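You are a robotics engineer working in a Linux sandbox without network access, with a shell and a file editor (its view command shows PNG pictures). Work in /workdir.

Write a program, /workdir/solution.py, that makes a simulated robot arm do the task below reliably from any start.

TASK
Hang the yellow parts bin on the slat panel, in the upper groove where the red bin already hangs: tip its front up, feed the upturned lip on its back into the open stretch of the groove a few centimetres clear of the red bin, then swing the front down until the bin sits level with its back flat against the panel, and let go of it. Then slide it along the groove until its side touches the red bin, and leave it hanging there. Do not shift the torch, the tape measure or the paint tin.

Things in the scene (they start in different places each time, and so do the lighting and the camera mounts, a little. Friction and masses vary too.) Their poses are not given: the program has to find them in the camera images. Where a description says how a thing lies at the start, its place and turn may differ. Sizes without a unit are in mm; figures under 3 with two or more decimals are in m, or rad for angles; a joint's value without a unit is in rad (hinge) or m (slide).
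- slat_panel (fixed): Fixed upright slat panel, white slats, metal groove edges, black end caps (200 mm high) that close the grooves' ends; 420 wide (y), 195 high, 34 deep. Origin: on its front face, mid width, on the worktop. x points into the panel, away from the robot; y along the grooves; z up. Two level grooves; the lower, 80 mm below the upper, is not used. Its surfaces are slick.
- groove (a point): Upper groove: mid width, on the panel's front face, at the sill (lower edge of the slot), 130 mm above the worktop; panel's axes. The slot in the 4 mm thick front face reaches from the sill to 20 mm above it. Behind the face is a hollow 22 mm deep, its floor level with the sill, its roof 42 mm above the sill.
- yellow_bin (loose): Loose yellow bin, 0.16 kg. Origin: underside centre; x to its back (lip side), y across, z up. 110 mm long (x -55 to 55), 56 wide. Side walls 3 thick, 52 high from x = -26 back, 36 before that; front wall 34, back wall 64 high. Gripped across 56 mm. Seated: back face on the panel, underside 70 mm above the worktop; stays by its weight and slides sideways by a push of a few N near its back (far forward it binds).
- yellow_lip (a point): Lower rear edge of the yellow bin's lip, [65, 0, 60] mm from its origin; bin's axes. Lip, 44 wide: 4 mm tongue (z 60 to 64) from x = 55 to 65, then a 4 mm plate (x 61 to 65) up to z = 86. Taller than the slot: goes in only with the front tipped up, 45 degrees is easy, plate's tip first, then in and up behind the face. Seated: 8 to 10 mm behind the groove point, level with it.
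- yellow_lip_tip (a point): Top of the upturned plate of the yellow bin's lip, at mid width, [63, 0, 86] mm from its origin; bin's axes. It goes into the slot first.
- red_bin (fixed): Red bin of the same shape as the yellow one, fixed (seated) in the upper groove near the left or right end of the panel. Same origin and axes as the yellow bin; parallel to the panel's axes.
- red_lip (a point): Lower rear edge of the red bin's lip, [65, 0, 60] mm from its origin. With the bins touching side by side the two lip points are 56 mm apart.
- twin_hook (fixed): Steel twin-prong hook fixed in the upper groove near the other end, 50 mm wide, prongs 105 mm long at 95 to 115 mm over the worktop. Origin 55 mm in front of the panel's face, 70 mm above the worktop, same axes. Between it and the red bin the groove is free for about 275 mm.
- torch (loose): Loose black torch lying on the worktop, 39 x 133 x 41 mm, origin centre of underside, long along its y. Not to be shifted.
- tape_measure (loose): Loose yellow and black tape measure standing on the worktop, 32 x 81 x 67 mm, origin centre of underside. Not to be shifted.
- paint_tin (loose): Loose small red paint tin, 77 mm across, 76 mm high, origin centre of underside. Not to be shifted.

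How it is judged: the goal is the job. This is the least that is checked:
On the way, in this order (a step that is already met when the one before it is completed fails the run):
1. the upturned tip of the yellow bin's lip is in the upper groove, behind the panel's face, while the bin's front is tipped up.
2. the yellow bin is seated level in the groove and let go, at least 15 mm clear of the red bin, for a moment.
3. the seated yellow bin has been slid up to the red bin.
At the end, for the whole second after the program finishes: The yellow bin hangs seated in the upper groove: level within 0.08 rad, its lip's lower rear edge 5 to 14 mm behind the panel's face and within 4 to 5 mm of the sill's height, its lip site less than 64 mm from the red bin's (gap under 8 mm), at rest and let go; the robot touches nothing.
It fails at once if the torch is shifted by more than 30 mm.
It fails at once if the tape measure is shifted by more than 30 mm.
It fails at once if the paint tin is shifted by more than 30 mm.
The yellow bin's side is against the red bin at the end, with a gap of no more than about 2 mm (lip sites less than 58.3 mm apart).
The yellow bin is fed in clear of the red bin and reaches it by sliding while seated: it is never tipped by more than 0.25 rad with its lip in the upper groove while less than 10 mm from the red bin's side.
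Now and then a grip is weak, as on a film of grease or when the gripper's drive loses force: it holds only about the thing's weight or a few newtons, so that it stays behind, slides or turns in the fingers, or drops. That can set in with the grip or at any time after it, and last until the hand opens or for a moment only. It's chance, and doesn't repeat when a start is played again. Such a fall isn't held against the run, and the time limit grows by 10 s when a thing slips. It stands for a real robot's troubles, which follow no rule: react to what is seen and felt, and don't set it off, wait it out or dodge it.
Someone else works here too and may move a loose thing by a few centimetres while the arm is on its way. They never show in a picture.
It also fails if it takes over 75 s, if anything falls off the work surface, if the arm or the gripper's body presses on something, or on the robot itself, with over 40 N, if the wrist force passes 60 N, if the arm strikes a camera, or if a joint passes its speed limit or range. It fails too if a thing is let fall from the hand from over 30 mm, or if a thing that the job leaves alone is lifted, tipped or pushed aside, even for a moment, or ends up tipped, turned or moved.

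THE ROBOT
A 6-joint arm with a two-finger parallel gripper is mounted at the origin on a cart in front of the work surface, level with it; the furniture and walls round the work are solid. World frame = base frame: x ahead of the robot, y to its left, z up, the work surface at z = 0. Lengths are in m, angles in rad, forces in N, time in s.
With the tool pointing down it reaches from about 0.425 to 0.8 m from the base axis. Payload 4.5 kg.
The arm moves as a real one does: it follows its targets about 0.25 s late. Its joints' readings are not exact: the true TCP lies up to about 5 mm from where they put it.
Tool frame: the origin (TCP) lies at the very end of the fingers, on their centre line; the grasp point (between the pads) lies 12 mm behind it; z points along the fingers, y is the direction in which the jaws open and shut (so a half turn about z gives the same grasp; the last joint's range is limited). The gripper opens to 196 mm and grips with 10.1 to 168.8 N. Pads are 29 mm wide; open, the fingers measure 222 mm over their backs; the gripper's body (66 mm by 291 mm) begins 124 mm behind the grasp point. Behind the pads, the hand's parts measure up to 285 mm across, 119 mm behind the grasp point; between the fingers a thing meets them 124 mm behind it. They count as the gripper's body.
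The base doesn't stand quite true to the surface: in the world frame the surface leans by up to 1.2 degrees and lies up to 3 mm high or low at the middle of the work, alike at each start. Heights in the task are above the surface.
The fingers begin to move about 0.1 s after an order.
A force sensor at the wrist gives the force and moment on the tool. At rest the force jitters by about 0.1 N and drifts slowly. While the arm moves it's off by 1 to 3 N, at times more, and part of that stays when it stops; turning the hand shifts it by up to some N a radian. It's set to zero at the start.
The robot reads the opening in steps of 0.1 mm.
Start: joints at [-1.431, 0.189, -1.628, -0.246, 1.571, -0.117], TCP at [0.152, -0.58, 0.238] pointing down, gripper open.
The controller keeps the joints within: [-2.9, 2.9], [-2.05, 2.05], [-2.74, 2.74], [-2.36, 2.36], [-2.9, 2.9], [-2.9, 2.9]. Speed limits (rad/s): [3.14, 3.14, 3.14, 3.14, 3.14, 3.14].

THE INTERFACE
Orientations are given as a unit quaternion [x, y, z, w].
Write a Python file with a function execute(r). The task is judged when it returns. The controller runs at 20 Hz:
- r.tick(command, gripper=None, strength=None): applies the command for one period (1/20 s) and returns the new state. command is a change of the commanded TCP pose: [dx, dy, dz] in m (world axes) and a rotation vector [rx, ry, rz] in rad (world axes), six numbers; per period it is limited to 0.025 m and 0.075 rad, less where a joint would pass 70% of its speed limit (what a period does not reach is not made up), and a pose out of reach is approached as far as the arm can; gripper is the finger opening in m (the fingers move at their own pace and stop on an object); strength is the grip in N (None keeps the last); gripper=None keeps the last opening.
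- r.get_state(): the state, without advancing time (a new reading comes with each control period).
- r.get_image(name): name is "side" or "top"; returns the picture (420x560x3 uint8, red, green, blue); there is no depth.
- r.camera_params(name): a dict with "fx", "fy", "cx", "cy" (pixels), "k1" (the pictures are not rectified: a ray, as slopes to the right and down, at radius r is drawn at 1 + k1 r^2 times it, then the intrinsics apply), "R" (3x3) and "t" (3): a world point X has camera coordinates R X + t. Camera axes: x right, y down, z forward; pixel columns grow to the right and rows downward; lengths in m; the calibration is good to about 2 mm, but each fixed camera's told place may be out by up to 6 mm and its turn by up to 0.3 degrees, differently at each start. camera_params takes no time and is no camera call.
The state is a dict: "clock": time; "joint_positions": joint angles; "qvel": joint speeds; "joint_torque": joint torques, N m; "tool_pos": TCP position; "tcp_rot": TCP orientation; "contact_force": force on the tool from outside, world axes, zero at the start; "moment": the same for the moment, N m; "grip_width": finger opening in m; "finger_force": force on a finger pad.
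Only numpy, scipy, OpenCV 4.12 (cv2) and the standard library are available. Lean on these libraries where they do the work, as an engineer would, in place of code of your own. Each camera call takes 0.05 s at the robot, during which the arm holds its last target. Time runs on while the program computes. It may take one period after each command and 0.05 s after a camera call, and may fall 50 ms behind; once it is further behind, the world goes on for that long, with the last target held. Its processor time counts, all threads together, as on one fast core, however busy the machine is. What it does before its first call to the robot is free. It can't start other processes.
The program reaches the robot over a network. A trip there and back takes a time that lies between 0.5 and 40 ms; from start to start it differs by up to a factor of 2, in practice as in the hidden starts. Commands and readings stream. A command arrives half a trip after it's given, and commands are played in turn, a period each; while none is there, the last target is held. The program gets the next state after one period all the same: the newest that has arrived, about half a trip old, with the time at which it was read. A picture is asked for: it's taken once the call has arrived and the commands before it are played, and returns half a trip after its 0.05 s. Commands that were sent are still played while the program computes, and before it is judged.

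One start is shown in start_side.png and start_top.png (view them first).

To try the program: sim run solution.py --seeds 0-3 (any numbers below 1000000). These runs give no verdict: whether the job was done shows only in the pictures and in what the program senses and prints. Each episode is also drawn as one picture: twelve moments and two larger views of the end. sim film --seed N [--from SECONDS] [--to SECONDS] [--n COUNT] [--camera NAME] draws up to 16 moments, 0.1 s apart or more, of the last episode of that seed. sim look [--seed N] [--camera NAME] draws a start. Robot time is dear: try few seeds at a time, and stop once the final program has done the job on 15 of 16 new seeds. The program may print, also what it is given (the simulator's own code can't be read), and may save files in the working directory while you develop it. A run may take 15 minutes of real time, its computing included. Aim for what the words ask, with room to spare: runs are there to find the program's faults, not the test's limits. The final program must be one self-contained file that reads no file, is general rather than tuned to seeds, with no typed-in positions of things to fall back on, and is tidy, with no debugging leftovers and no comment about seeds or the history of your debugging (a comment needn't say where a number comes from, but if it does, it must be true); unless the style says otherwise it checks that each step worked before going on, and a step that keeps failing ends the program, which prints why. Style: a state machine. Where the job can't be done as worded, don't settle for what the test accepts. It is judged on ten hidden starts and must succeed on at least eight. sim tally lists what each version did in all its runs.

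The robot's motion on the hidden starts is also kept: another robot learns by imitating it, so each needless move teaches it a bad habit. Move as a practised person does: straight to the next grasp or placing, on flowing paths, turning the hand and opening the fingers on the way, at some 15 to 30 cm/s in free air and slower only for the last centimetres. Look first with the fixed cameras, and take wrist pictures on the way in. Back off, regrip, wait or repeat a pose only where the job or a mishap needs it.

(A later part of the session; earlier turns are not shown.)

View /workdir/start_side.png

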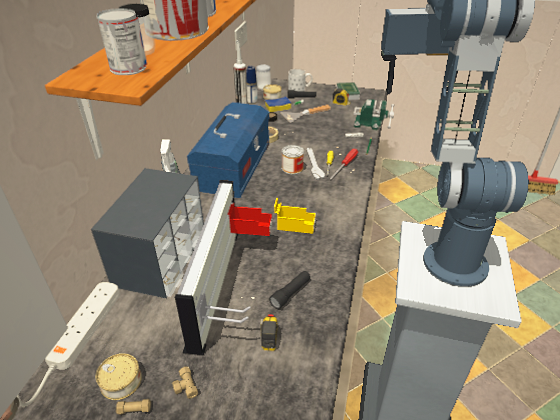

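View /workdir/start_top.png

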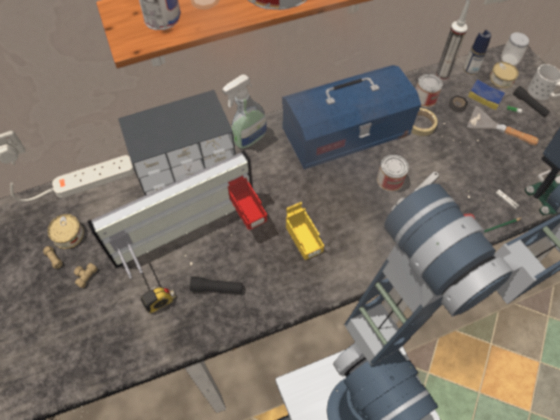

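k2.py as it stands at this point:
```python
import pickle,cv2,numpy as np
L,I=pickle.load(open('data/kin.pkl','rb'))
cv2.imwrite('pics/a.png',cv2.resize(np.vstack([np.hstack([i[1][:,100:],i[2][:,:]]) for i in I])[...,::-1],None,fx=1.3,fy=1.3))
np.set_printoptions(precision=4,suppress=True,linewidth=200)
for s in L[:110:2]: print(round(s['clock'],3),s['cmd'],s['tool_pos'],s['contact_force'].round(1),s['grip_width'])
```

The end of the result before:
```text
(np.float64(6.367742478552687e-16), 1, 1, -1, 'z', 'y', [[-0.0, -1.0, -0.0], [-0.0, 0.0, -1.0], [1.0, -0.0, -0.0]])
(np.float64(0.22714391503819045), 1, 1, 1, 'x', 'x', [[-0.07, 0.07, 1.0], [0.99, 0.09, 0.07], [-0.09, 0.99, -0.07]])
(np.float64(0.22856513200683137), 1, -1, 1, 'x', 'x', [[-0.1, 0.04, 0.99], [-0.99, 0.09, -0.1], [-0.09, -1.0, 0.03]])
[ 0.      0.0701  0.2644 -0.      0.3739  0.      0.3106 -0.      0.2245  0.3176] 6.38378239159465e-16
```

```bash
cd /workdir; cat > m3.py <<'E'
import pickle,cv2,numpy as np
D=[pickle.load(open(f'data/s{i}.pkl','rb')) for i in range(12)]
z=lambda a:cv2.resize(a[...,::-1],None,fx=5,fy=5,interpolation=cv2.INTER_NEAREST)
a=np.hstack([z(D[i]['side'][0][165:345,150:300]) for i in (11,10,9)])
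b=np.hstack([z(D[i]['top'][0][140:270,80:305]) for i in (11,9)])
cv2.imwrite('pics/z1.png',np.vstack([a,b]))
for n in ('side','top'):
  for i in (0,5,11):
    im=D[i][n][0].astype(int); y=np.minimum(im[...,0],im[...,1])-im[...,2]; r=im[...,0]-im[...,1:].max(2)
    print(n,i,np.percentile(y[150:300,200:350],[5,50,90]),np.percentile(r[150:300,200:350],[5,50,90]))
im=D[5]['side'][0]; print(im[205:222,288]); im=D[5]['top'][0]; print(im[212,308:335])
E
python3 m3.py
```

View /workdir/pics/z1.png

```text
side 0 [-49.   9.  15.] [-49.   6.  11.]
side 5 [-34.  16.  25.] [-34.  14.  22.]
side 11 [-54.   9.  16.] [-54.   6.  11.]
top 0 [ 2.  7. 11.] [ 4.  9. 21.]
top 5 [ 1. 10. 14.] [ 0. 13. 16.]
top 11 [ 1.  6. 12.] [ 3.  7. 12.]
[[135 107   0]
 [135 107   0]
 [134 107   0]
 [134 107   0]
 [134 107   0]
 [135 108   0]
 [136 108   0]
 [140 111  29]
 [122 113 114]
 [141 130 126]
 [108  98  89]
 [111 100  89]
 [108  96  87]
 [108 100  88]
 [128 116 102]
 [130 117 103]
 [113 101  91]]
[[113 102  92]
 [ 99  87  80]
 [ 84  75  69]
 [ 71  64  58]
 [ 65  58  50]
 [ 76  63  41]
 [107  96  39]
 [169 161  58]
 [216 207  75]
 [213 202  72]
 [206 198  70]
 [209 205  73]
 [212 207  72]
 [219 215  76]
 [222 219  77]
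 [224 222  78]
 [227 224  80]
 [230 228  83]
 [234 233  84]
 [238 237  88]
 [235 233  85]
 [222 207  73]
 [196 166  60]
 [171 137  49]
 [138 109  38]
 [104  83  27]
 [113  99  34]]
```

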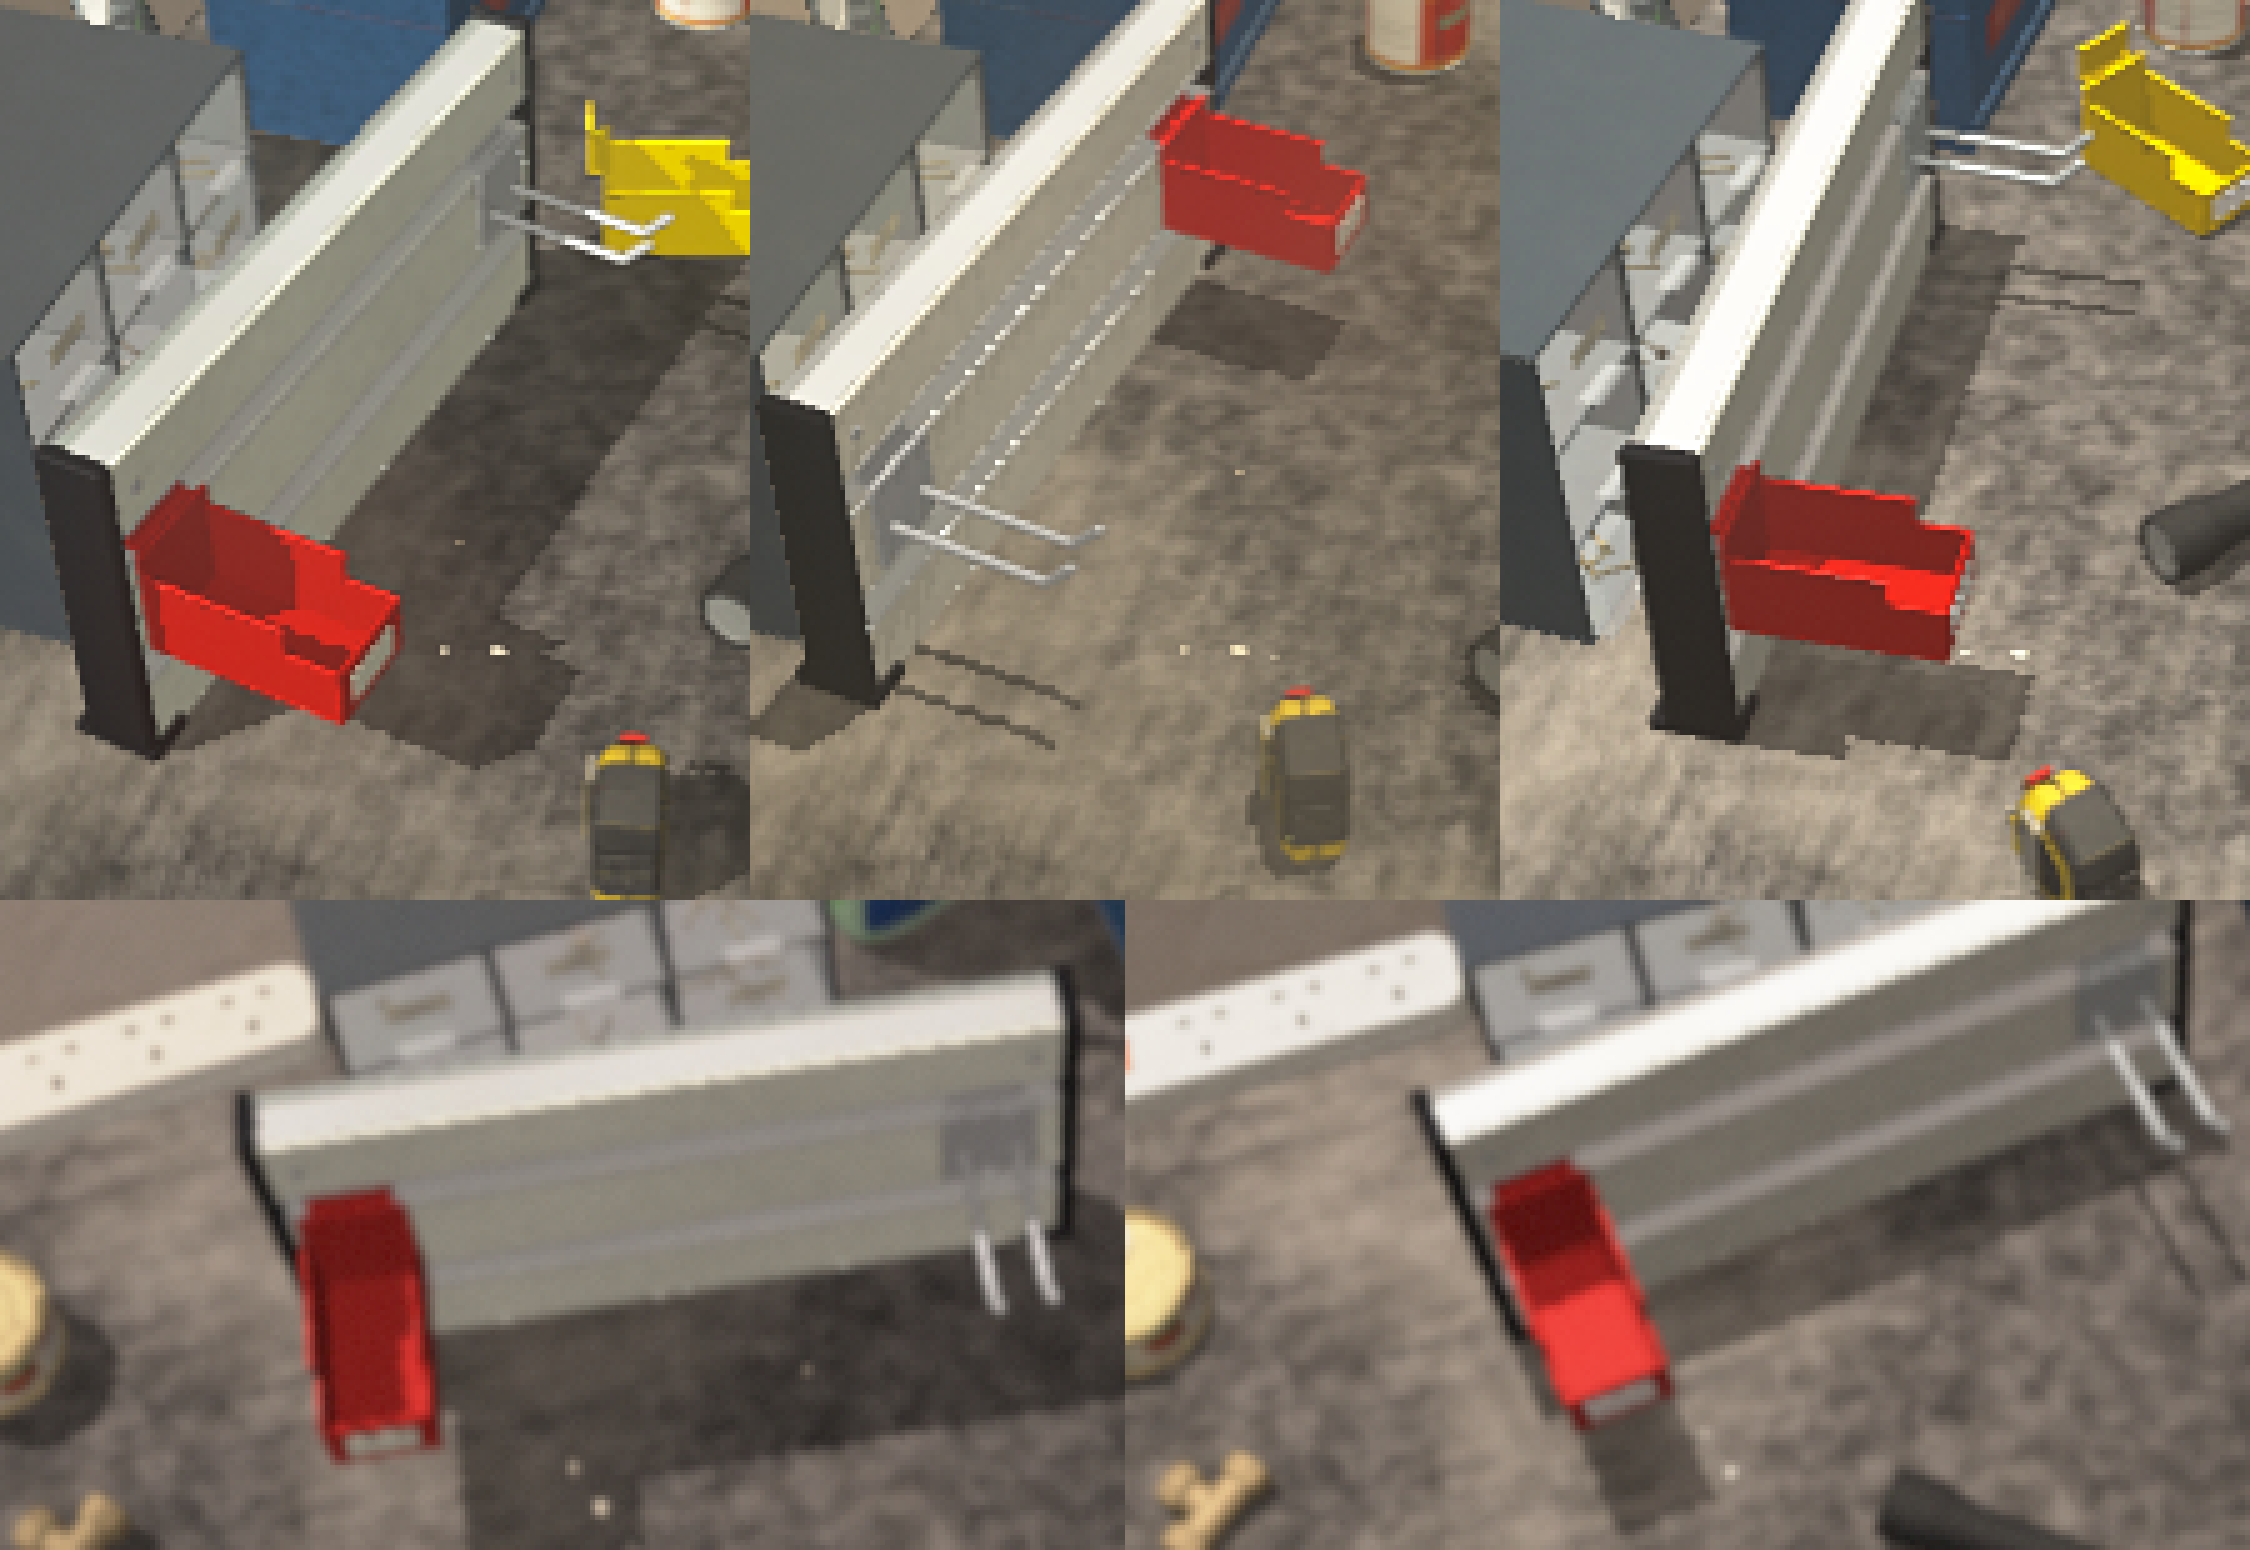

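```bash
cd /workdir; mkdir -p src; cat > src/a_head.py <<'E'
"""Hang the yellow bin in the slat panel's upper groove and slide it up to the red bin.

Box models of the bins and the panel are fitted to the edges in both fixed cameras. The held
bin is measured again next to the groove, so that the errors of the cameras and of the arm
cancel, and the wrist force guides the last millimetres. `Job` is the state machine.

Poses are 4x4 matrices. Units are m, rad, N and s.
"""
import itertools

import cv2
import numpy as np
from scipy.interpolate import BSpline
from scipy.optimize import least_squares
from scipy.spatial.transform import Rotation

MM = 1e-3
DT = 0.05
CAMERAS = ("side", "top")


# ---------------------------------------------------------------- geometry

def pose(position=(0, 0, 0), rotvec=(0, 0, 0)):
    T = np.eye(4)
    T[:3, :3] = cv2.Rodrigues(np.array(rotvec, float))[0]
    T[:3, 3] = position
    return T


def inv(T):
    return np.linalg.inv(T)


def apply(T, points):
    return points @ T[:3, :3].T + T[:3, 3]


def rotvec_of(R):
    return Rotation.from_matrix(R[:3, :3]).as_rotvec()


def nudged(T, step):
    """T after a shift step[:3] and a turn step[3:] in its own axes."""
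    return T @ pose(step[:3], step[3:6])


def boxes_mm(*boxes):
    """Boxes as an array [box, axis, low/high], from (x0, x1, y0, y1, z0, z1) in mm."""
    return np.array(boxes, float).reshape(-1, 3, 2) * MM


def corners(boxes):
    return np.array([list(itertools.product(*box)) for box in boxes])


def edge_samples(boxes, spacing):
    """Points along the edges of the boxes, and the edge's direction at each."""
    points, directions = [], []
    for box, axis in itertools.product(boxes, range(3)):
        count = int(round(np.ptp(box[axis]) / spacing))
        values = list(box)
        values[axis] = box[axis, 0] + np.ptp(box[axis]) * (np.arange(count) + 0.5) / max(count, 1)
        points += list(itertools.product(*values))
        directions += [np.eye(3)[axis]] * (4 * count)
    return np.array(points), np.array(directions)


# The bin, in its own frame.
BIN_WIDTH = 56 * MM
BIN_BOXES = boxes_mm((-55, 55, -28, 28, 0, 34),
                     (-55, -26, -28, -25, 0, 36), (-55, -26, 25, 28, 0, 36),
                     (-26, 55, -28, -25, 0, 52), (-26, 55, 25, 28, 0, 52),
                     (52, 55, -28, 28, 0, 64))
LIP_BOXES = boxes_mm((55, 65, -22, 22, 60, 64), (61, 65, -22, 22, 60, 86))
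WHOLE_BIN = np.vstack([BIN_BOXES, LIP_BOXES])
BIN_CENTRE = np.array([0, 0, 28]) * MM
LIP = np.array([65, 0, 60]) * MM
LIP_TIP = np.array([63, 0, 86]) * MM

# The panel, in its own frame.
PANEL_HALF_WIDTH = 210 * MM
PANEL_HEIGHT = 195 * MM
SILL = 130 * MM
SEAT = np.array([-55, 0, 70]) * MM      # origin of a seated bin, at mid width

E
cat > src/b_vision.py <<'E'

# ---------------------------------------------------------------- vision

class Camera:
    def __init__(self, params):
        self.focal = np.array([params["fx"], params["fy"]])
        self.centre = np.array([params["cx"], params["cy"]])
        self.k1 = params["k1"]
        self.told = np.eye(4)
        self.told[:3, :3], self.told[:3, 3] = params["R"], params["t"]
        self.from_world = self.told

    def correct(self, step):
        self.from_world = pose(step[:3], step[3:]) @ self.told

    def project(self, points):
        local = apply(self.from_world, points)
        slopes = local[..., :2] / local[..., 2:]
        radial = 1 + self.k1 * (slopes ** 2).sum(-1, keepdims=True)
        return slopes * radial * self.focal + self.centre

    def hit(self, pixel, height):
        """The point at the given height that is seen at the pixel."""
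        slopes = cv2.undistortPoints(np.array([[(pixel - self.centre) / self.focal]]), np.eye(3),
                                     np.array([self.k1, 0, 0, 0]))[0, 0]
        to_world = inv(self.from_world)
        ray = to_world[:3, :3] @ np.r_[slopes, 1]
        return to_world[:3, 3] + ray * (height - to_world[2, 3]) / ray[2]

    def silhouette(self, solids, origin=(0, 0), shape=(420, 560), zoom=1):
        """Mask of convex solids [solid, corner, xyz] in a window of the picture."""
        mask = np.zeros(shape, np.uint8)
        for outline in (self.project(solids) - origin) * (16 * zoom):
            cv2.fillConvexPoly(mask, cv2.convexHull(outline.astype(np.int32)), 1, shift=4)
        return mask


class Picture:
    """One camera's picture, as maps of how yellow, red and bright each pixel is."""

    COLOURED = 45       # least strength of a bin's colour

    def __init__(self, camera, image):
        self.camera = camera
        red, green, blue = cv2.split(image.astype(np.float32))
        self.maps = {"yellow": np.minimum(red, green) - blue - np.maximum(0.7 * red - green, 0),
                     "red": red - np.maximum(green, blue) - np.maximum(green - blue, 0),
                     "bright": (red + green + blue) / 3}
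        self.masks = {"yellow": (self.maps["yellow"] > self.COLOURED) & (blue < 0.55 * green),
                      "red": (self.maps["red"] > self.COLOURED) & (green < 0.45 * red)}

    def blob(self, colour, height):
        """The largest patch of the colour over the worktop, as (centroid, area), or None."""
        mask = self.masks[colour].astype(np.uint8)
        _, _, stats, centroids = cv2.connectedComponentsWithStats(mask)
        for i in 1 + np.argsort(-stats[1:, cv2.CC_STAT_AREA]):
            x, y, _ = self.camera.hit(centroids[i], height)
            if stats[i, cv2.CC_STAT_AREA] < 200:
                break
            if 0.28 < x < 0.8 and abs(y) < 0.6:
                return centroids[i]
        return None

    def profiles(self, channel, pixels, normals, offsets):
        at = (pixels[:, None] + normals[:, None] * offsets[:, None]).astype(np.float32)
        return cv2.remap(self.maps[channel], at[..., 0], at[..., 1], cv2.INTER_LINEAR)

    def find_edges(self, channel, pixels, normals, reach):
        """Where the channel falls off along each normal: (offsets in pixels, found or not)."""
        step, flank = 0.5, 4
        offsets = np.arange(-reach - flank * step, reach + flank * step + 0.1, step)
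        values = self.profiles(channel, pixels, normals, offsets)
        windows = np.lib.stride_tricks.sliding_window_view(values, 2 * flank + 1, axis=1)
        drop = windows[..., flank - 1] - windows[..., flank + 1]
        if channel != "bright":
            drop = drop * (windows[..., -1] < self.COLOURED)
        best = np.argmax(drop / (1 + (offsets[flank:-flank] / reach) ** 2), axis=1)
        rows = np.arange(len(best))
        window = windows[rows, best]
        high, low = window[:, :flank].max(1), window[:, flank + 1:].min(1)
        level = (high + low) / 2
        last = 2 * flank - 1 - np.argmax((window[:, :-1] >= level[:, None])[:, ::-1], axis=1)
        before, after = window[rows, last], window[rows, last + 1]
        fraction = np.clip((before - level) / np.maximum(before - after, 1e-3), 0, 1)
        found = (drop[rows, best] > 8) & (high - low > 25)
        return offsets[best + last] + fraction * step, found


def image_normals(camera, points, directions):
    pixels = camera.project(points)
    along = camera.project(points + directions * MM) - pixels
    along /= np.linalg.norm(along, axis=1, keepdims=True)
    return pixels, along[:, ::-1] * (1, -1)


class Edges:
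    """Model points matched to edges in one picture."""

    def __init__(self, picture, channel, points, pixels, normals, reach):
        self.camera = picture.camera
        self.sought = len(points)
        offsets, found = (picture.find_edges(channel, pixels, normals, reach) if len(points)
                          else (np.zeros(0), np.zeros(0, bool)))
        self.points, self.normals = points[found], normals[found]
        self.pixels = (pixels + normals * offsets[:, None])[found]

    def errors(self, T):
        return ((self.camera.project(apply(T, self.points)) - self.pixels) * self.normals).sum(1)


class BinModel:
    """The outline of a bin of one colour."""

    ZOOM = 4

    def __init__(self, colour, boxes):
        self.colour = colour
        self.solids = corners(boxes)
        self.points, self.directions = edge_samples(boxes, 4 * MM)

    def edges(self, picture, T, reach, occluders=None):
        """Match the outline of the bin at T, but for the stretches that the occluders cover."""
        camera = picture.camera
        pixels, normals = image_normals(camera, apply(T, self.points),
                                        self.directions @ T[:3, :3].T)
        origin = pixels.min(0) - 4
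        shape = tuple(((np.ptp(pixels, axis=0) + 8) * self.ZOOM).astype(int)[::-1] + 2)

        def covered(mask, offset):
            u, v = np.rint((pixels + normals * offset - origin) * self.ZOOM).astype(int).T
            return mask[v, u] > 0

        own = camera.silhouette(apply(T, self.solids), origin, shape, self.ZOOM)
        normals[covered(own, 0.5)] *= -1
        keep = covered(own, -0.5) & ~covered(own, 0.5) & ~covered(own, 1.5) & ~covered(own, 2.5)
        if occluders is not None:
            hidden = camera.silhouette(occluders, origin, shape, self.ZOOM)
            keep &= ~covered(hidden, -1.5) & ~covered(hidden, 1.5)
        return Edges(picture, self.colour, self.points[keep], pixels[keep], normals[keep], reach)

    def overlap(self, picture, T, occluders=None):
        """Shares (of the colour near T that lies on the bin, of the bin that shows the colour)."""
        camera = picture.camera
        origin = np.clip(camera.project(apply(T, BIN_CENTRE)).astype(int) - 40, 0, (480, 340))
        seen = picture.masks[self.colour][origin[1]:origin[1] + 80, origin[0]:origin[0] + 80]
        own = camera.silhouette(apply(T, self.solids), origin, (80, 80)) > 0
        both = np.count_nonzero(seen & own)
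        if occluders is not None:
            own &= seen | (camera.silhouette(occluders, origin, (80, 80)) == 0)
        return both / max(np.count_nonzero(seen), 1), both / max(np.count_nonzero(own), 1)

    def score(self, pictures, T, occluders=None):
        return np.mean([np.prod(self.overlap(p, T, occluders)) for p in pictures])

    def centred(self, picture, T, centroid):
        """T shifted level so that its silhouette's centroid falls on the given one."""
        camera = picture.camera
        origin = np.asarray(centroid) - 50
        moments = cv2.moments(camera.silhouette(apply(T, self.solids), origin, (100, 100)))
        own = origin + np.array([moments["m10"], moments["m01"]]) / moments["m00"]
        height = apply(T, BIN_CENTRE)[2]
        return pose(camera.hit(centroid, height) - camera.hit(own, height)) @ T

    def fit(self, pictures, guess, spread, occluders=None, reaches=(5, 3, 1.5)):
        """Refine a pose, known to within `spread` in its own axes about the bin's centre.

        Returns the pose and, for each picture, how many outline points agree with it.
        """
        centre = guess @ pose(BIN_CENTRE)

        def placed(x):
            return nudged(centre, x * spread) @ pose(-BIN_CENTRE)

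        x = np.zeros(6)
        for reach in reaches:
            found = [self.edges(p, placed(x), reach, occluders) for p in pictures]

            def errors(x):
                T = placed(x)
                return np.concatenate([e.errors(T) for e in found])

            x = robust_fit(errors, x, reach / 4)
        return placed(x), [int((abs(e.errors(placed(x))) < 0.7).sum()) for e in found]


YELLOW = BinModel("yellow", WHOLE_BIN)
RED = BinModel("red", BIN_BOXES)


def robust_fit(errors, x, outlier):
    """Minimise pixel errors, discounting those past `outlier`; x has a unit normal prior."""
    def residuals(x):
        e = errors(x)
        return np.r_[np.sign(e) * outlier * np.sqrt(np.log1p((e / outlier) ** 2)), x]

    return least_squares(residuals, x, method="lm", ftol=1e-3, xtol=1e-3).x


def panel_lines():
    """Points on the panel's clear edges, their directions and the ways to their dark sides."""
    lines = [((0, y, PANEL_HEIGHT), (0, 1, 0), (0, 0, -1)) for y in np.linspace(-0.19, 0.19, 60)]
    for end in (-1, 1):
        lines += [((0, end * PANEL_HALF_WIDTH, z), (0, 0, 1), (0, end, 0))
                  for z in np.linspace(0.02, 0.185, 16)]
    return np.array(lines, float).transpose(1, 0, 2)


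PANEL_POINTS, PANEL_DIRECTIONS, PANEL_DARK_SIDES = panel_lines()


def panel_outline(camera, T, count=None):
    points = apply(T, PANEL_POINTS[:count])
    pixels, normals = image_normals(camera, points, PANEL_DIRECTIONS[:count] @ T[:3, :3].T)
    dark = camera.project(points + MM * PANEL_DARK_SIDES[:count] @ T[:3, :3].T) - pixels
    return pixels, normals * np.sign((dark * normals).sum(1, keepdims=True))


def locate_panel(pictures):
    """The panel's pose and the red bin's y on it, or None. Brings the cameras into agreement."""
    side, top = pictures
    for picture in pictures:
        picture.camera.correct(np.zeros(6))
    height = SEAT[2] + BIN_CENTRE[2]
    centroids = [p.blob("red", height) for p in pictures]
    if any(c is None for c in centroids):
        return None

    # Try turns about the red bin, with the bin at either end, for the panel's bright top edge.
    def contrast(picture, T):
        pixels, normals = panel_outline(picture.camera, T, 60)
        values = picture.profiles("bright", pixels, normals, np.arange(-4.0, 5))
        return np.percentile(values[:, :-3] - values[:, 3:], 25, axis=0).max()

    starts = [pose(p.camera.hit(c, height) - BIN_CENTRE) for p, c in zip(pictures, centroids)]
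    starts = [RED.centred(p, T, c) for p, T, c in zip(pictures, starts, centroids)]
    yaw, red_y = max(itertools.product(np.arange(-0.45, 0.45, 0.015), (-0.165, 0.165)),
                     key=lambda c: sum(
                         contrast(p, T @ pose(rotvec=(0, 0, c[0])) @ pose(-SEAT - (0, c[1], 0)))
                         for p, T in zip(pictures, starts)))
    guess = pose((starts[0][:3, 3] + starts[1][:3, 3]) / 2, (0, 0, yaw)) @ pose(-SEAT - (0, red_y, 0))

    spread = np.r_[0.03, 0.03, 0.003, 0.012, 0.012, 0.05, 0.02, ([0.003] * 3 + [0.002] * 3) * 2]

    def placed(x):
        step = x * spread
        side.camera.correct(step[7:13])
        top.camera.correct(step[13:])
        panel = nudged(guess, step)
        return panel, panel @ pose(SEAT + (0, red_y + step[6], 0))

    x = np.zeros(len(spread))
    for reach in (6, 4, 2, 1.5):
        panel, red = placed(x)
        bins = [RED.edges(p, red, reach) for p in pictures]
        rims = [Edges(p, "bright", PANEL_POINTS[:n], *panel_outline(p.camera, panel, n), reach)
                for p, n in zip(pictures, (60, None))]

        def errors(x):
            panel, red = placed(x)
            return np.concatenate([e.errors(red) for e in bins] + [e.errors(panel) for e in rims])

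        x = robust_fit(errors, x, reach / 4)
    panel, red = placed(x)
    agreeing = [(abs(e.errors(T)) < 1).sum() / max(e.sought, 1)
                for group, T in ((bins, red), (rims, panel)) for e in group]
    DBG['agree']=agreeing; DBG['x']=x; DBG['e']=[(e,T) for group, T in ((bins, red), (rims, panel)) for e in group]
    return (panel, red_y + x[6] * spread[6]) if min(agreeing) > 0.4 else None


# The ways in which the bin can lie on the worktop, as turns from upright.
RESTS = {"upright": (0, 0, 0), "left side": (-np.pi / 2, 0, 0), "right side": (np.pi / 2, 0, 0),
         "front": (0, -np.pi / 2, 0), "back": (0, 1.405, 0), "upside down": (0, -2.734, 0)}


def locate_loose_bin(pictures, panel, occluders, rests):
    """(rest, pose, score) of the yellow bin as it lies on the worktop, or None."""
    candidates = []
    for picture in pictures[::-1]:
        centroid = picture.blob("yellow", BIN_CENTRE[2])
        if centroid is None:
            continue
        place = apply(inv(panel), picture.camera.hit(centroid, BIN_CENTRE[2]))
        for rest, yaw in itertools.product(rests, np.arange(0, 2 * np.pi, np.pi / 10)):
            T = pose(rotvec=(0, 0, yaw)) @ pose(rotvec=RESTS[rest]) @ pose(-BIN_CENTRE)
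            T[:3, 3] += place[0], place[1], -apply(T, YELLOW.solids)[..., 2].min()
            T = YELLOW.centred(picture, panel @ T, centroid)
            candidates.append((YELLOW.score(pictures, T, occluders), rest, T))
        if max(c[0] for c in candidates) > 0.65:
            break
    fits = []
    for _, rest, T in sorted(candidates, key=lambda c: -c[0])[:3]:
        up = abs(T[:3, :3].T @ panel[:3, 2]) > 0.7
        spread = np.r_[np.where(up, 0.004, 0.03), np.where(up, 0.3, 0.01)]
        T, _ = YELLOW.fit(pictures, T, spread, occluders)
        fits.append((rest, T, YELLOW.score(pictures, T, occluders)))
    return max(fits, key=lambda f: f[2], default=None)

DBG={}
E
cat > tv.py <<'E'
import pickle,time
exec(open('src/a_head.py').read()+open('src/b_vision.py').read())
np.set_printoptions(precision=3,suppress=True,linewidth=200)
rows=[];out=[]
for i in range(12):
    d=pickle.load(open(f'data/s{i}.pkl','rb'))
    t=time.process_time()
    P=[Picture(Camera(d[n+'_p']),d[n][0]) for n in CAMERAS]; t0=time.process_time()
    res=locate_panel(P); t1=time.process_time()
    if res is None: print(i,DBG['agree']); continue
    panel,ry=res
    occ=apply(panel@pose(SEAT+(0,ry,0)),RED.solids)
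    rest,T,sc=locate_loose_bin(P,panel,occ,['upright']); t2=time.process_time()
    print(i,panel[:3,3],'n',panel[:2,2],'yaw %.3f ry %.4f'%(rotvec_of(panel)[2],ry),np.array(DBG['agree']),'|',T[:3,3],rotvec_of(T)[2].round(2),apply(inv(panel),T[:3,3]),round(sc,2),np.array([t0-t,t1-t0,t2-t1]))
    e,TT=DBG['e'][3]; er=e.errors(TT); print('     caps',np.median(er[e.points[:,1]<-.2]),np.median(er[e.points[:,1]>.2]),[np.median(e.errors(TT)).round(2) for e,TT in DBG['e']],[np.median(YELLOW.edges(p,T,1.5,occ).errors(T)).round(2) for p in P])
    out.append((panel,ry,T))
    row=[]
    for p,n in zip(P,CAMERAS):
      for M,TT in ((YELLOW,T),(RED,panel@pose(SEAT+(0,ry,0)))):
        o=p.camera.project(apply(TT,BIN_CENTRE)).astype(int)-32
        im=cv2.resize(d[n][0][o[1]:o[1]+64,o[0]:o[0]+64,::-1],None,fx=4,fy=4,interpolation=cv2.INTER_CUBIC)
        e=M.edges(p,TT,1.5)
        for q in p.camera.project(apply(TT,e.points)): cv2.circle(im,tuple(((q-o+.5)*4-.5).round().astype(int)),1,(255,0,0),-1)
        row.append(im)
    rows.append(np.hstack(row))
pickle.dump(out,open('data/poses.pkl','wb'))
cv2.imwrite('pics/a.png',np.hstack([np.vstack(rows[:6]),np.vstack(rows[-6:])]))
E
OMP_NUM_THREADS=1 python3 tv.py
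```

View /workdir/pics/a.png

```text
0 [ 0.645  0.151 -0.002] n [-0.009  0.012] yaw -0.172 ry -0.1687 [0.952 0.919 1.    0.804] | [ 0.505 -0.109  0.   ] 0.17 [-0.093 -0.28   0.001] 0.9 [0.017 0.182 0.096]
     caps -0.02629077689616638 nan [np.float64(0.02), np.float64(-0.14), np.float64(-0.04), np.float64(-0.05)] [np.float64(0.03), np.float64(-0.16)]
1 [ 0.627  0.21  -0.001] n [-0.014  0.006] yaw 0.163 ry -0.1602 [0.864 0.839 1.    0.826] | [ 0.497 -0.103  0.002] -0.04 [-0.179 -0.289  0.003] 0.9 [0.013 0.182 0.11 ]
     caps nan 0.018031864922167355 [np.float64(0.1), np.float64(0.01), np.float64(-0.06), np.float64(-0.05)] [np.float64(0.07), np.float64(-0.09)]
2 [ 0.63   0.232 -0.002] n [-0.016  0.004] yaw -0.139 ry -0.1706 [0.941 0.922 1.    0.826] | [ 0.519 -0.071 -0.001] 0.6 [-0.068 -0.315  0.002] 0.94 [0.007 0.197 0.096]
     caps -0.0027488584006597483 nan [np.float64(0.02), np.float64(-0.16), np.float64(-0.08), np.float64(-0.03)] [np.float64(-0.0), np.float64(-0.11)]
3 [ 0.624  0.114 -0.   ] n [-0.011  0.015] yaw 0.031 ry -0.1602 [0.912 0.889 1.    0.848] | [ 0.523 -0.171  0.004] -0.3 [-0.11  -0.281  0.001] 0.87 [0.01  0.235 0.13 ]
     caps -0.8539671422157294 -0.01569693390698807 [np.float64(-0.0), np.float64(-0.05), np.float64(0.01), np.float64(-0.07)] [np.float64(-0.02), np.float64(-0.0)]
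4 [ 0.649  0.151 -0.003] n [-0.011  0.013] yaw -0.150 ry -0.1535 [0.903 0.874 0.983 0.826] | [ 0.462 -0.151  0.001] 0.3 [-0.14  -0.326  0.002] 0.85 [0.008 0.244 0.105]
     caps nan -0.01715887977736287 [np.float64(0.02), np.float64(0.09), np.float64(-0.01), np.float64(-0.07)] [np.float64(0.2), np.float64(0.01)]
5 [ 0.582  0.208 -0.003] n [-0.015 -0.002] yaw -0.072 ry 0.1730 [0.877 0.892 1.    0.804] | [ 0.476 -0.112 -0.   ] -0.28 [-0.082 -0.327  0.005] 0.86 [0.008 0.208 0.105]
     caps nan 0.010408630756909731 [np.float64(0.07), np.float64(0.06), np.float64(0.0), np.float64(-0.09)] [np.float64(0.1), np.float64(0.08)]
6 [ 0.581  0.222 -0.002] n [-0.013  0.003] yaw -0.041 ry 0.1574 [0.871 0.909 1.    0.826] | [ 0.459 -0.015 -0.002] -0.14 [-0.112 -0.242  0.002] 0.85 [0.009 0.229 0.12 ]
     caps -0.016753057423459297 nan [np.float64(0.05), np.float64(0.09), np.float64(-0.04), np.float64(-0.03)] [np.float64(0.01), np.float64(0.02)]
7 [ 0.645  0.184 -0.002] n [-0.012  0.015] yaw -0.095 ry -0.1566 [0.943 0.884 1.    0.826] | [ 0.546 -0.228  0.004] 0.12 [-0.06  -0.42   0.001] 0.88 [0.011 0.228 0.115]
     caps nan -0.021992674370332598 [np.float64(-0.01), np.float64(0.08), np.float64(-0.04), np.float64(-0.06)] [np.float64(-0.02), np.float64(-0.08)]
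8 [ 0.604  0.187 -0.   ] n [-0.016 -0.015] yaw 0.116 ry 0.1724 [0.901 0.918 1.    0.815] | [ 0.421 -0.121  0.008] -0.06 [-0.217 -0.284  0.016] 0.89 [0.008 0.221 0.112]
     caps nan 0.16182197503817985 [np.float64(0.12), np.float64(-0.22), np.float64(-0.07), np.float64(-0.07)] [np.float64(0.09), np.float64(0.12)]
9 [ 0.656  0.156 -0.004] n [-0.012  0.001] yaw 0.106 ry 0.1591 [0.832 0.929 1.    0.804] | [ 0.549 -0.153 -0.001] -0.49 [-0.139 -0.295  0.003] 0.86 [0.008 0.235 0.111]
     caps -0.027211068447528505 nan [np.float64(0.09), np.float64(-0.07), np.float64(-0.02), np.float64(-0.03)] [np.float64(0.02), np.float64(-0.14)]
10 [ 0.654  0.13  -0.002] n [-0.01   0.011] yaw -0.125 ry -0.1505 [0.899 0.922 1.    0.837] | [ 0.385 -0.184  0.002] -0.64 [-0.227 -0.345  0.004] 0.87 [0.01  0.24  0.084]
     caps -1.361836565437887 -0.006804677581956867 [np.float64(-0.03), np.float64(0.12), np.float64(-0.02), np.float64(-0.06)] [np.float64(0.03), np.float64(-0.2)]
11 [ 0.625  0.172 -0.004] n [-0.009  0.005] yaw -0.164 ry 0.1624 [0.931 0.864 1.    0.826] | [ 0.513 -0.127 -0.003] 0.29 [-0.062 -0.312 -0.   ] 0.9 [0.007 0.159 0.08 ]
     caps 0.01511624790601078 nan [np.float64(0.11), np.float64(0.16), np.float64(0.06), np.float64(-0.1)] [np.float64(-0.06), np.float64(-0.14)]
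numpy/_core/fromnumeric.py:3860: RuntimeWarning: Mean of empty slice.
  return _methods._mean(a, axis=axis, dtype=dtype,
numpy/_core/_methods.py:144: RuntimeWarning: invalid value encountered in scalar divide
  ret = ret.dtype.type(ret / rcount)
```

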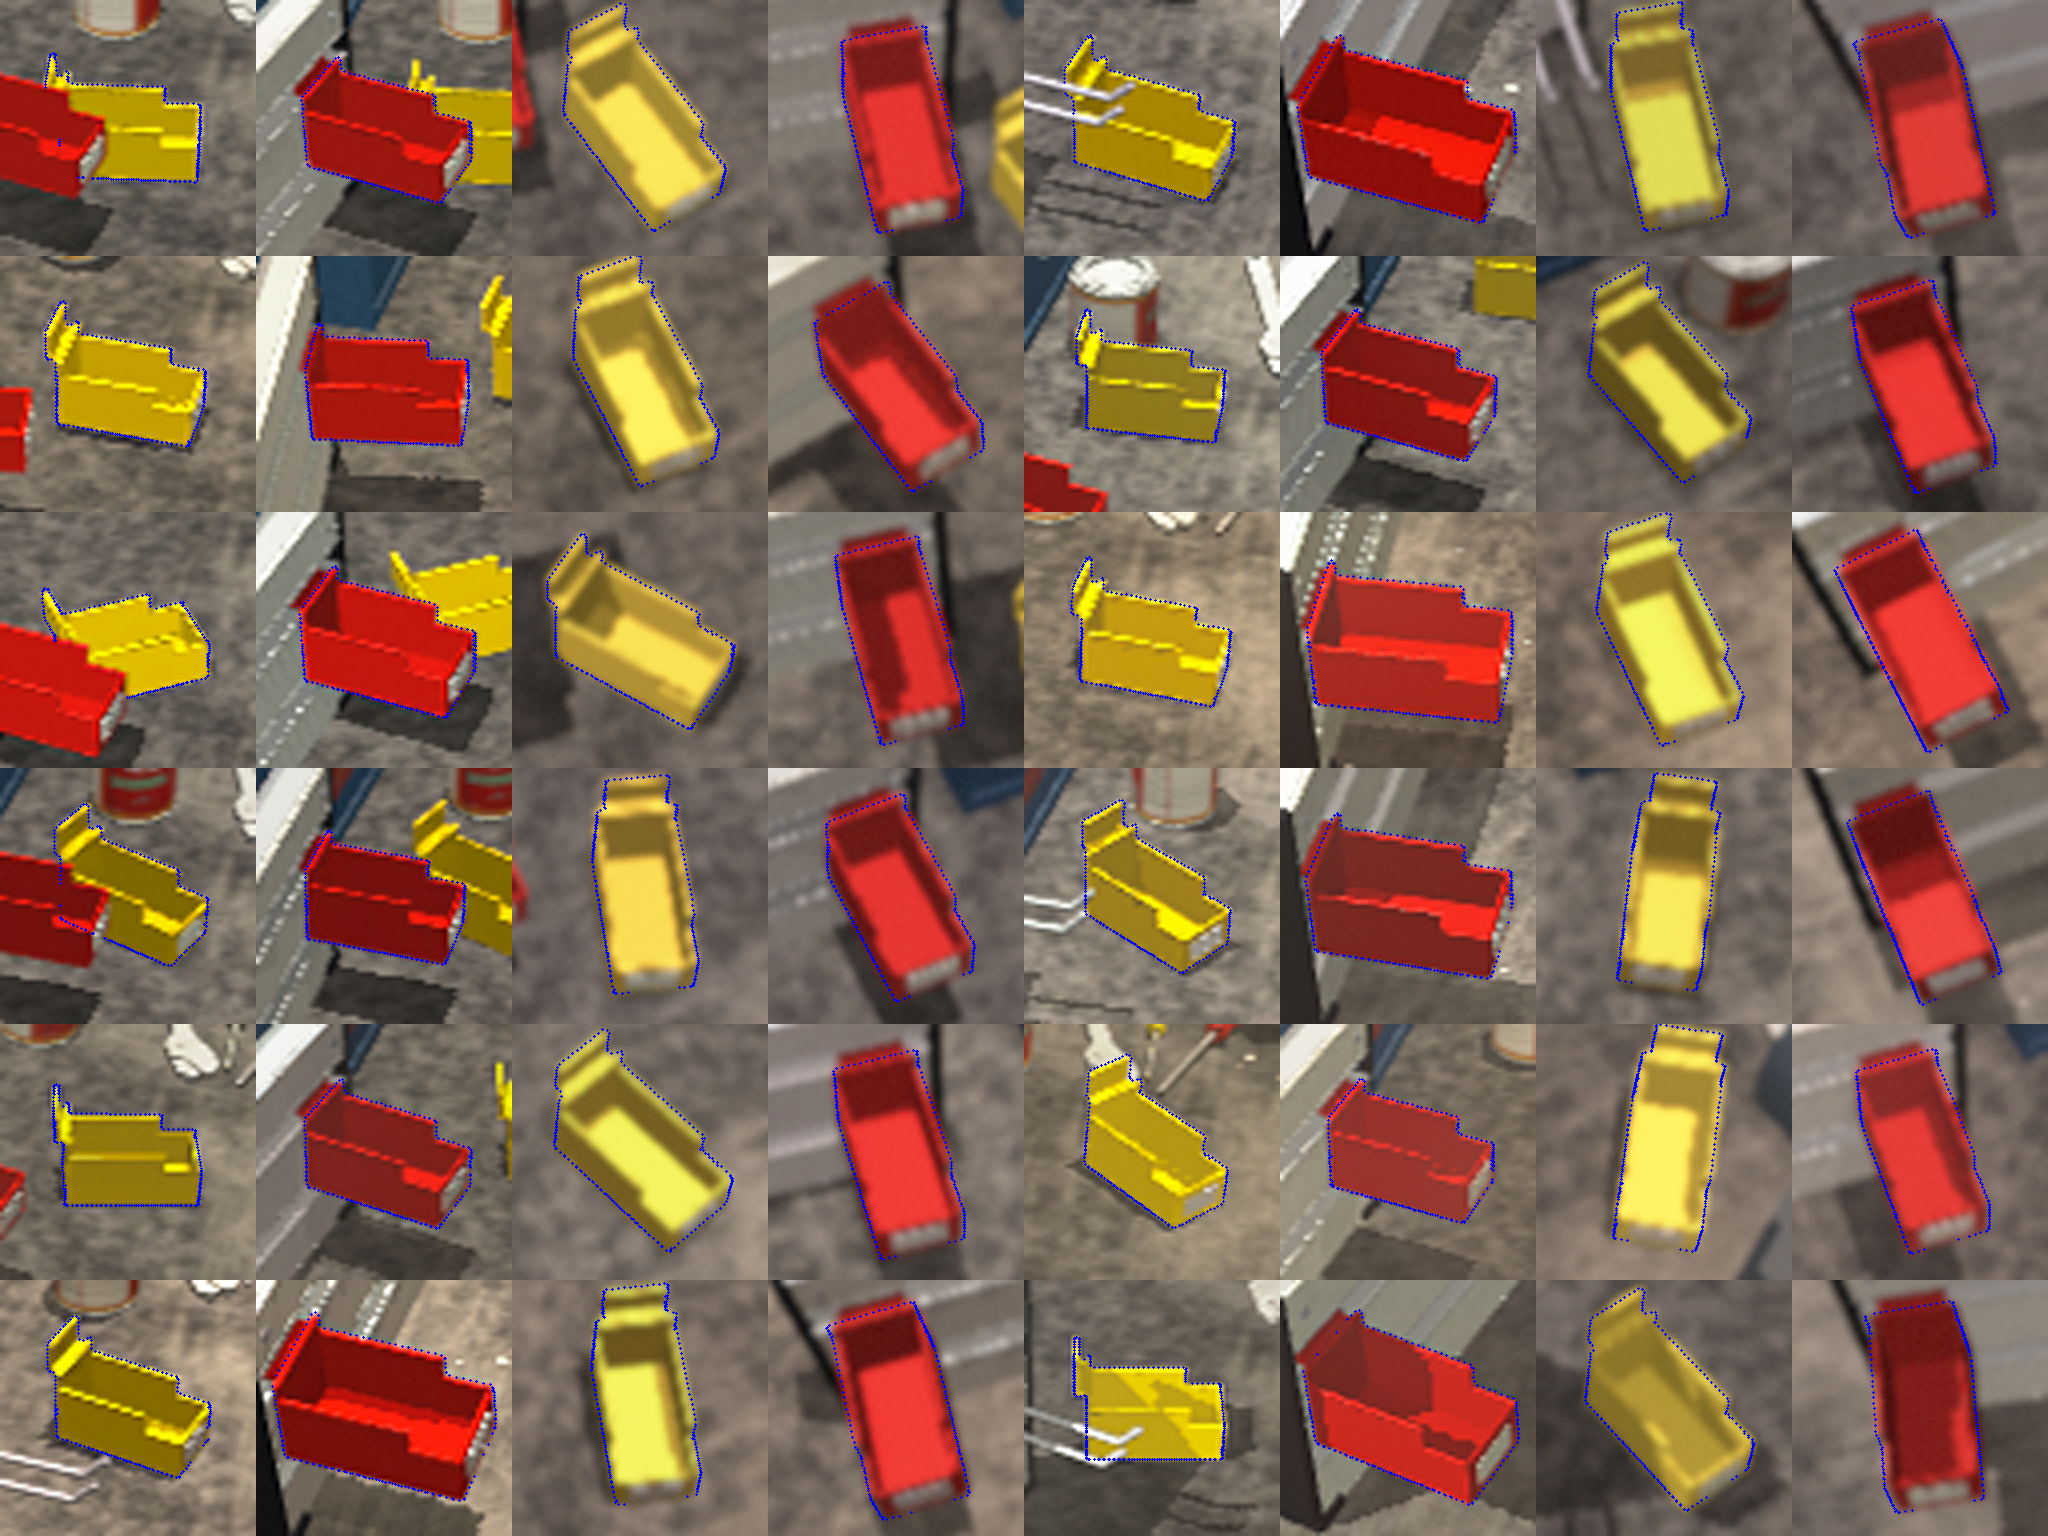

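```bash
cd /workdir; python3 - <<'E'
s=open('src/b_vision.py').read()
s=s.replace("end * PANEL_HALF_WIDTH, z)","end * CAP_INSIDE, z)")
s=s.replace('''    def __init__(self, colour, boxes):
        self.colour = colour
        self.solids = corners(boxes)
''','''    def __init__(self, colour, boxes):
        self.colour = colour
        self.solids = corners(boxes)
''')
open('src/b_vision.py','w').write(s)
s=open('src/a_head.py').read()
s=s.replace("PANEL_HEIGHT =","CAP_INSIDE = 202 * MM                   # y of the end caps' inner edges\nPANEL_HEIGHT =")
open('src/a_head.py','w').write(s)
E
OMP_NUM_THREADS=1 python3 tv.py 2>&1 | cut -c1-190
```

```text
0 [ 0.645  0.141 -0.004] n [-0.009  0.013] yaw -0.173 ry -0.1595 [0.946 0.914 1.    0.989] | [ 0.507 -0.11  -0.001] 0.17 [-0.093 -0.271  0.001] 0.9 [0.019 0.205 0.112]
     caps 0.35642938845010674 0.1689065236243986 [np.float64(0.02), np.float64(-0.16), np.float64(-0.03), np.float64(0.02)] [np.float64(0.03), np.float64(-0.2)]
1 [ 0.626  0.218 -0.002] n [-0.014  0.006] yaw 0.163 ry -0.1688 [0.864 0.859 1.    0.848] | [ 0.498 -0.104  0.001] -0.04 [-0.179 -0.298  0.003] 0.91 [0.013 0.227 0.139]
     caps 1.0944297061453159 0.06891328250132187 [np.float64(0.09), np.float64(-0.02), np.float64(-0.02), np.float64(-0.02)] [np.float64(0.07), np.float64(-0.13)]
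2 [ 0.63   0.223 -0.003] n [-0.018  0.006] yaw -0.140 ry -0.1616 [0.931 0.919 1.    1.   ] | [ 0.52  -0.072 -0.002] 0.6 [-0.068 -0.307  0.001] 0.94 [0.008 0.206 0.1  ]
     caps 0.3047745704719633 0.1867914547771273 [np.float64(-0.01), np.float64(-0.18), np.float64(-0.07), np.float64(-0.0)] [np.float64(0.01), np.float64(-0.15)]
3 [ 0.625  0.122 -0.001] n [-0.01   0.015] yaw 0.031 ry -0.1689 [0.913 0.888 1.    0.924] | [ 0.524 -0.172  0.003] -0.3 [-0.11 -0.29  0.  ] 0.87 [0.007 0.185 0.101]
     caps 0.4205795011653492 0.0773081878418197 [np.float64(-0.02), np.float64(-0.07), np.float64(0.01), np.float64(-0.04)] [np.float64(-0.03), np.float64(-0.02)]
4 [ 0.653  0.159 -0.005] n [-0.011  0.014] yaw -0.151 ry -0.1632 [0.885 0.91  1.    0.957] | [ 0.463 -0.152 -0.002] 0.3 [-0.141 -0.336  0.001] 0.86 [0.007 0.194 0.101]
     caps 0.7330495162759274 0.1412780753381796 [np.float64(0.02), np.float64(0.08), np.float64(-0.01), np.float64(-0.02)] [np.float64(0.19), np.float64(-0.06)]
5 [ 0.584  0.216 -0.005] n [-0.016 -0.003] yaw -0.071 ry 0.1641 [0.876 0.892 1.    0.978] | [ 0.478 -0.115 -0.003] -0.28 [-0.082 -0.338  0.005] 0.87 [0.008 0.18  0.098]
     caps 0.3004422390186331 0.2859212117170219 [np.float64(0.07), np.float64(0.03), np.float64(-0.01), np.float64(-0.07)] [np.float64(0.06), np.float64(0.07)]
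6 [ 0.581  0.214 -0.003] n [-0.013  0.003] yaw -0.040 ry 0.1662 [0.867 0.905 1.    0.957] | [ 0.46  -0.015 -0.002] -0.14 [-0.112 -0.234  0.002] 0.86 [0.008 0.187 0.108]
     caps 0.1153356041323125 0.09575742726177602 [np.float64(0.04), np.float64(0.08), np.float64(-0.04), np.float64(0.01)] [np.float64(0.0), np.float64(-0.01)]
7 [ 0.647  0.193 -0.003] n [-0.011  0.015] yaw -0.096 ry -0.1657 [0.932 0.892 1.    0.946] | [ 0.547 -0.229  0.003] 0.12 [-0.06  -0.429  0.   ] 0.88 [0.008 0.188 0.104]
     caps 0.2887891394723835 0.0845424744393558 [np.float64(-0.02), np.float64(0.01), np.float64(-0.03), np.float64(-0.04)] [np.float64(-0.02), np.float64(-0.12)]
8 [ 0.603  0.195 -0.001] n [-0.015 -0.015] yaw 0.116 ry 0.1642 [0.897 0.919 1.    0.946] | [ 0.422 -0.122  0.007] -0.07 [-0.217 -0.293  0.015] 0.9 [0.006 0.185 0.104]
     caps 0.1339726473026744 0.267057578505035 [np.float64(0.08), np.float64(-0.25), np.float64(-0.05), np.float64(-0.05)] [np.float64(0.09), np.float64(0.11)]
9 [ 0.658  0.146 -0.004] n [-0.012  0.001] yaw 0.106 ry 0.1688 [0.826 0.925 1.    0.978] | [ 0.55  -0.154 -0.003] -0.49 [-0.139 -0.287  0.002] 0.86 [0.009 0.188 0.102]
     caps 0.2305057103357659 0.1661374790455704 [np.float64(0.09), np.float64(-0.07), np.float64(-0.04), np.float64(-0.01)] [np.float64(-0.01), np.float64(-0.16)]
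10 [ 0.657  0.139 -0.004] n [-0.011  0.013] yaw -0.126 ry -0.1603 [0.9   0.914 1.    0.978] | [ 0.387 -0.186  0.   ] -0.64 [-0.227 -0.356  0.003] 0.88 [0.007 0.214 0.118]
     caps 0.2943721592837566 0.21589483124632064 [np.float64(-0.04), np.float64(0.08), np.float64(-0.01), np.float64(-0.02)] [np.float64(0.01), np.float64(-0.19)]
11 [ 0.624  0.164 -0.004] n [-0.009  0.005] yaw -0.164 ry 0.1704 [0.931 0.868 1.    0.924] | [ 0.513 -0.127 -0.003] 0.29 [-0.062 -0.304 -0.   ] 0.89 [0.007 0.194 0.105]
     caps 0.008499229970968011 0.004085649310467281 [np.float64(0.11), np.float64(0.17), np.float64(0.05), np.float64(-0.09)] [np.float64(-0.06), np.float64(-0.16)]
```

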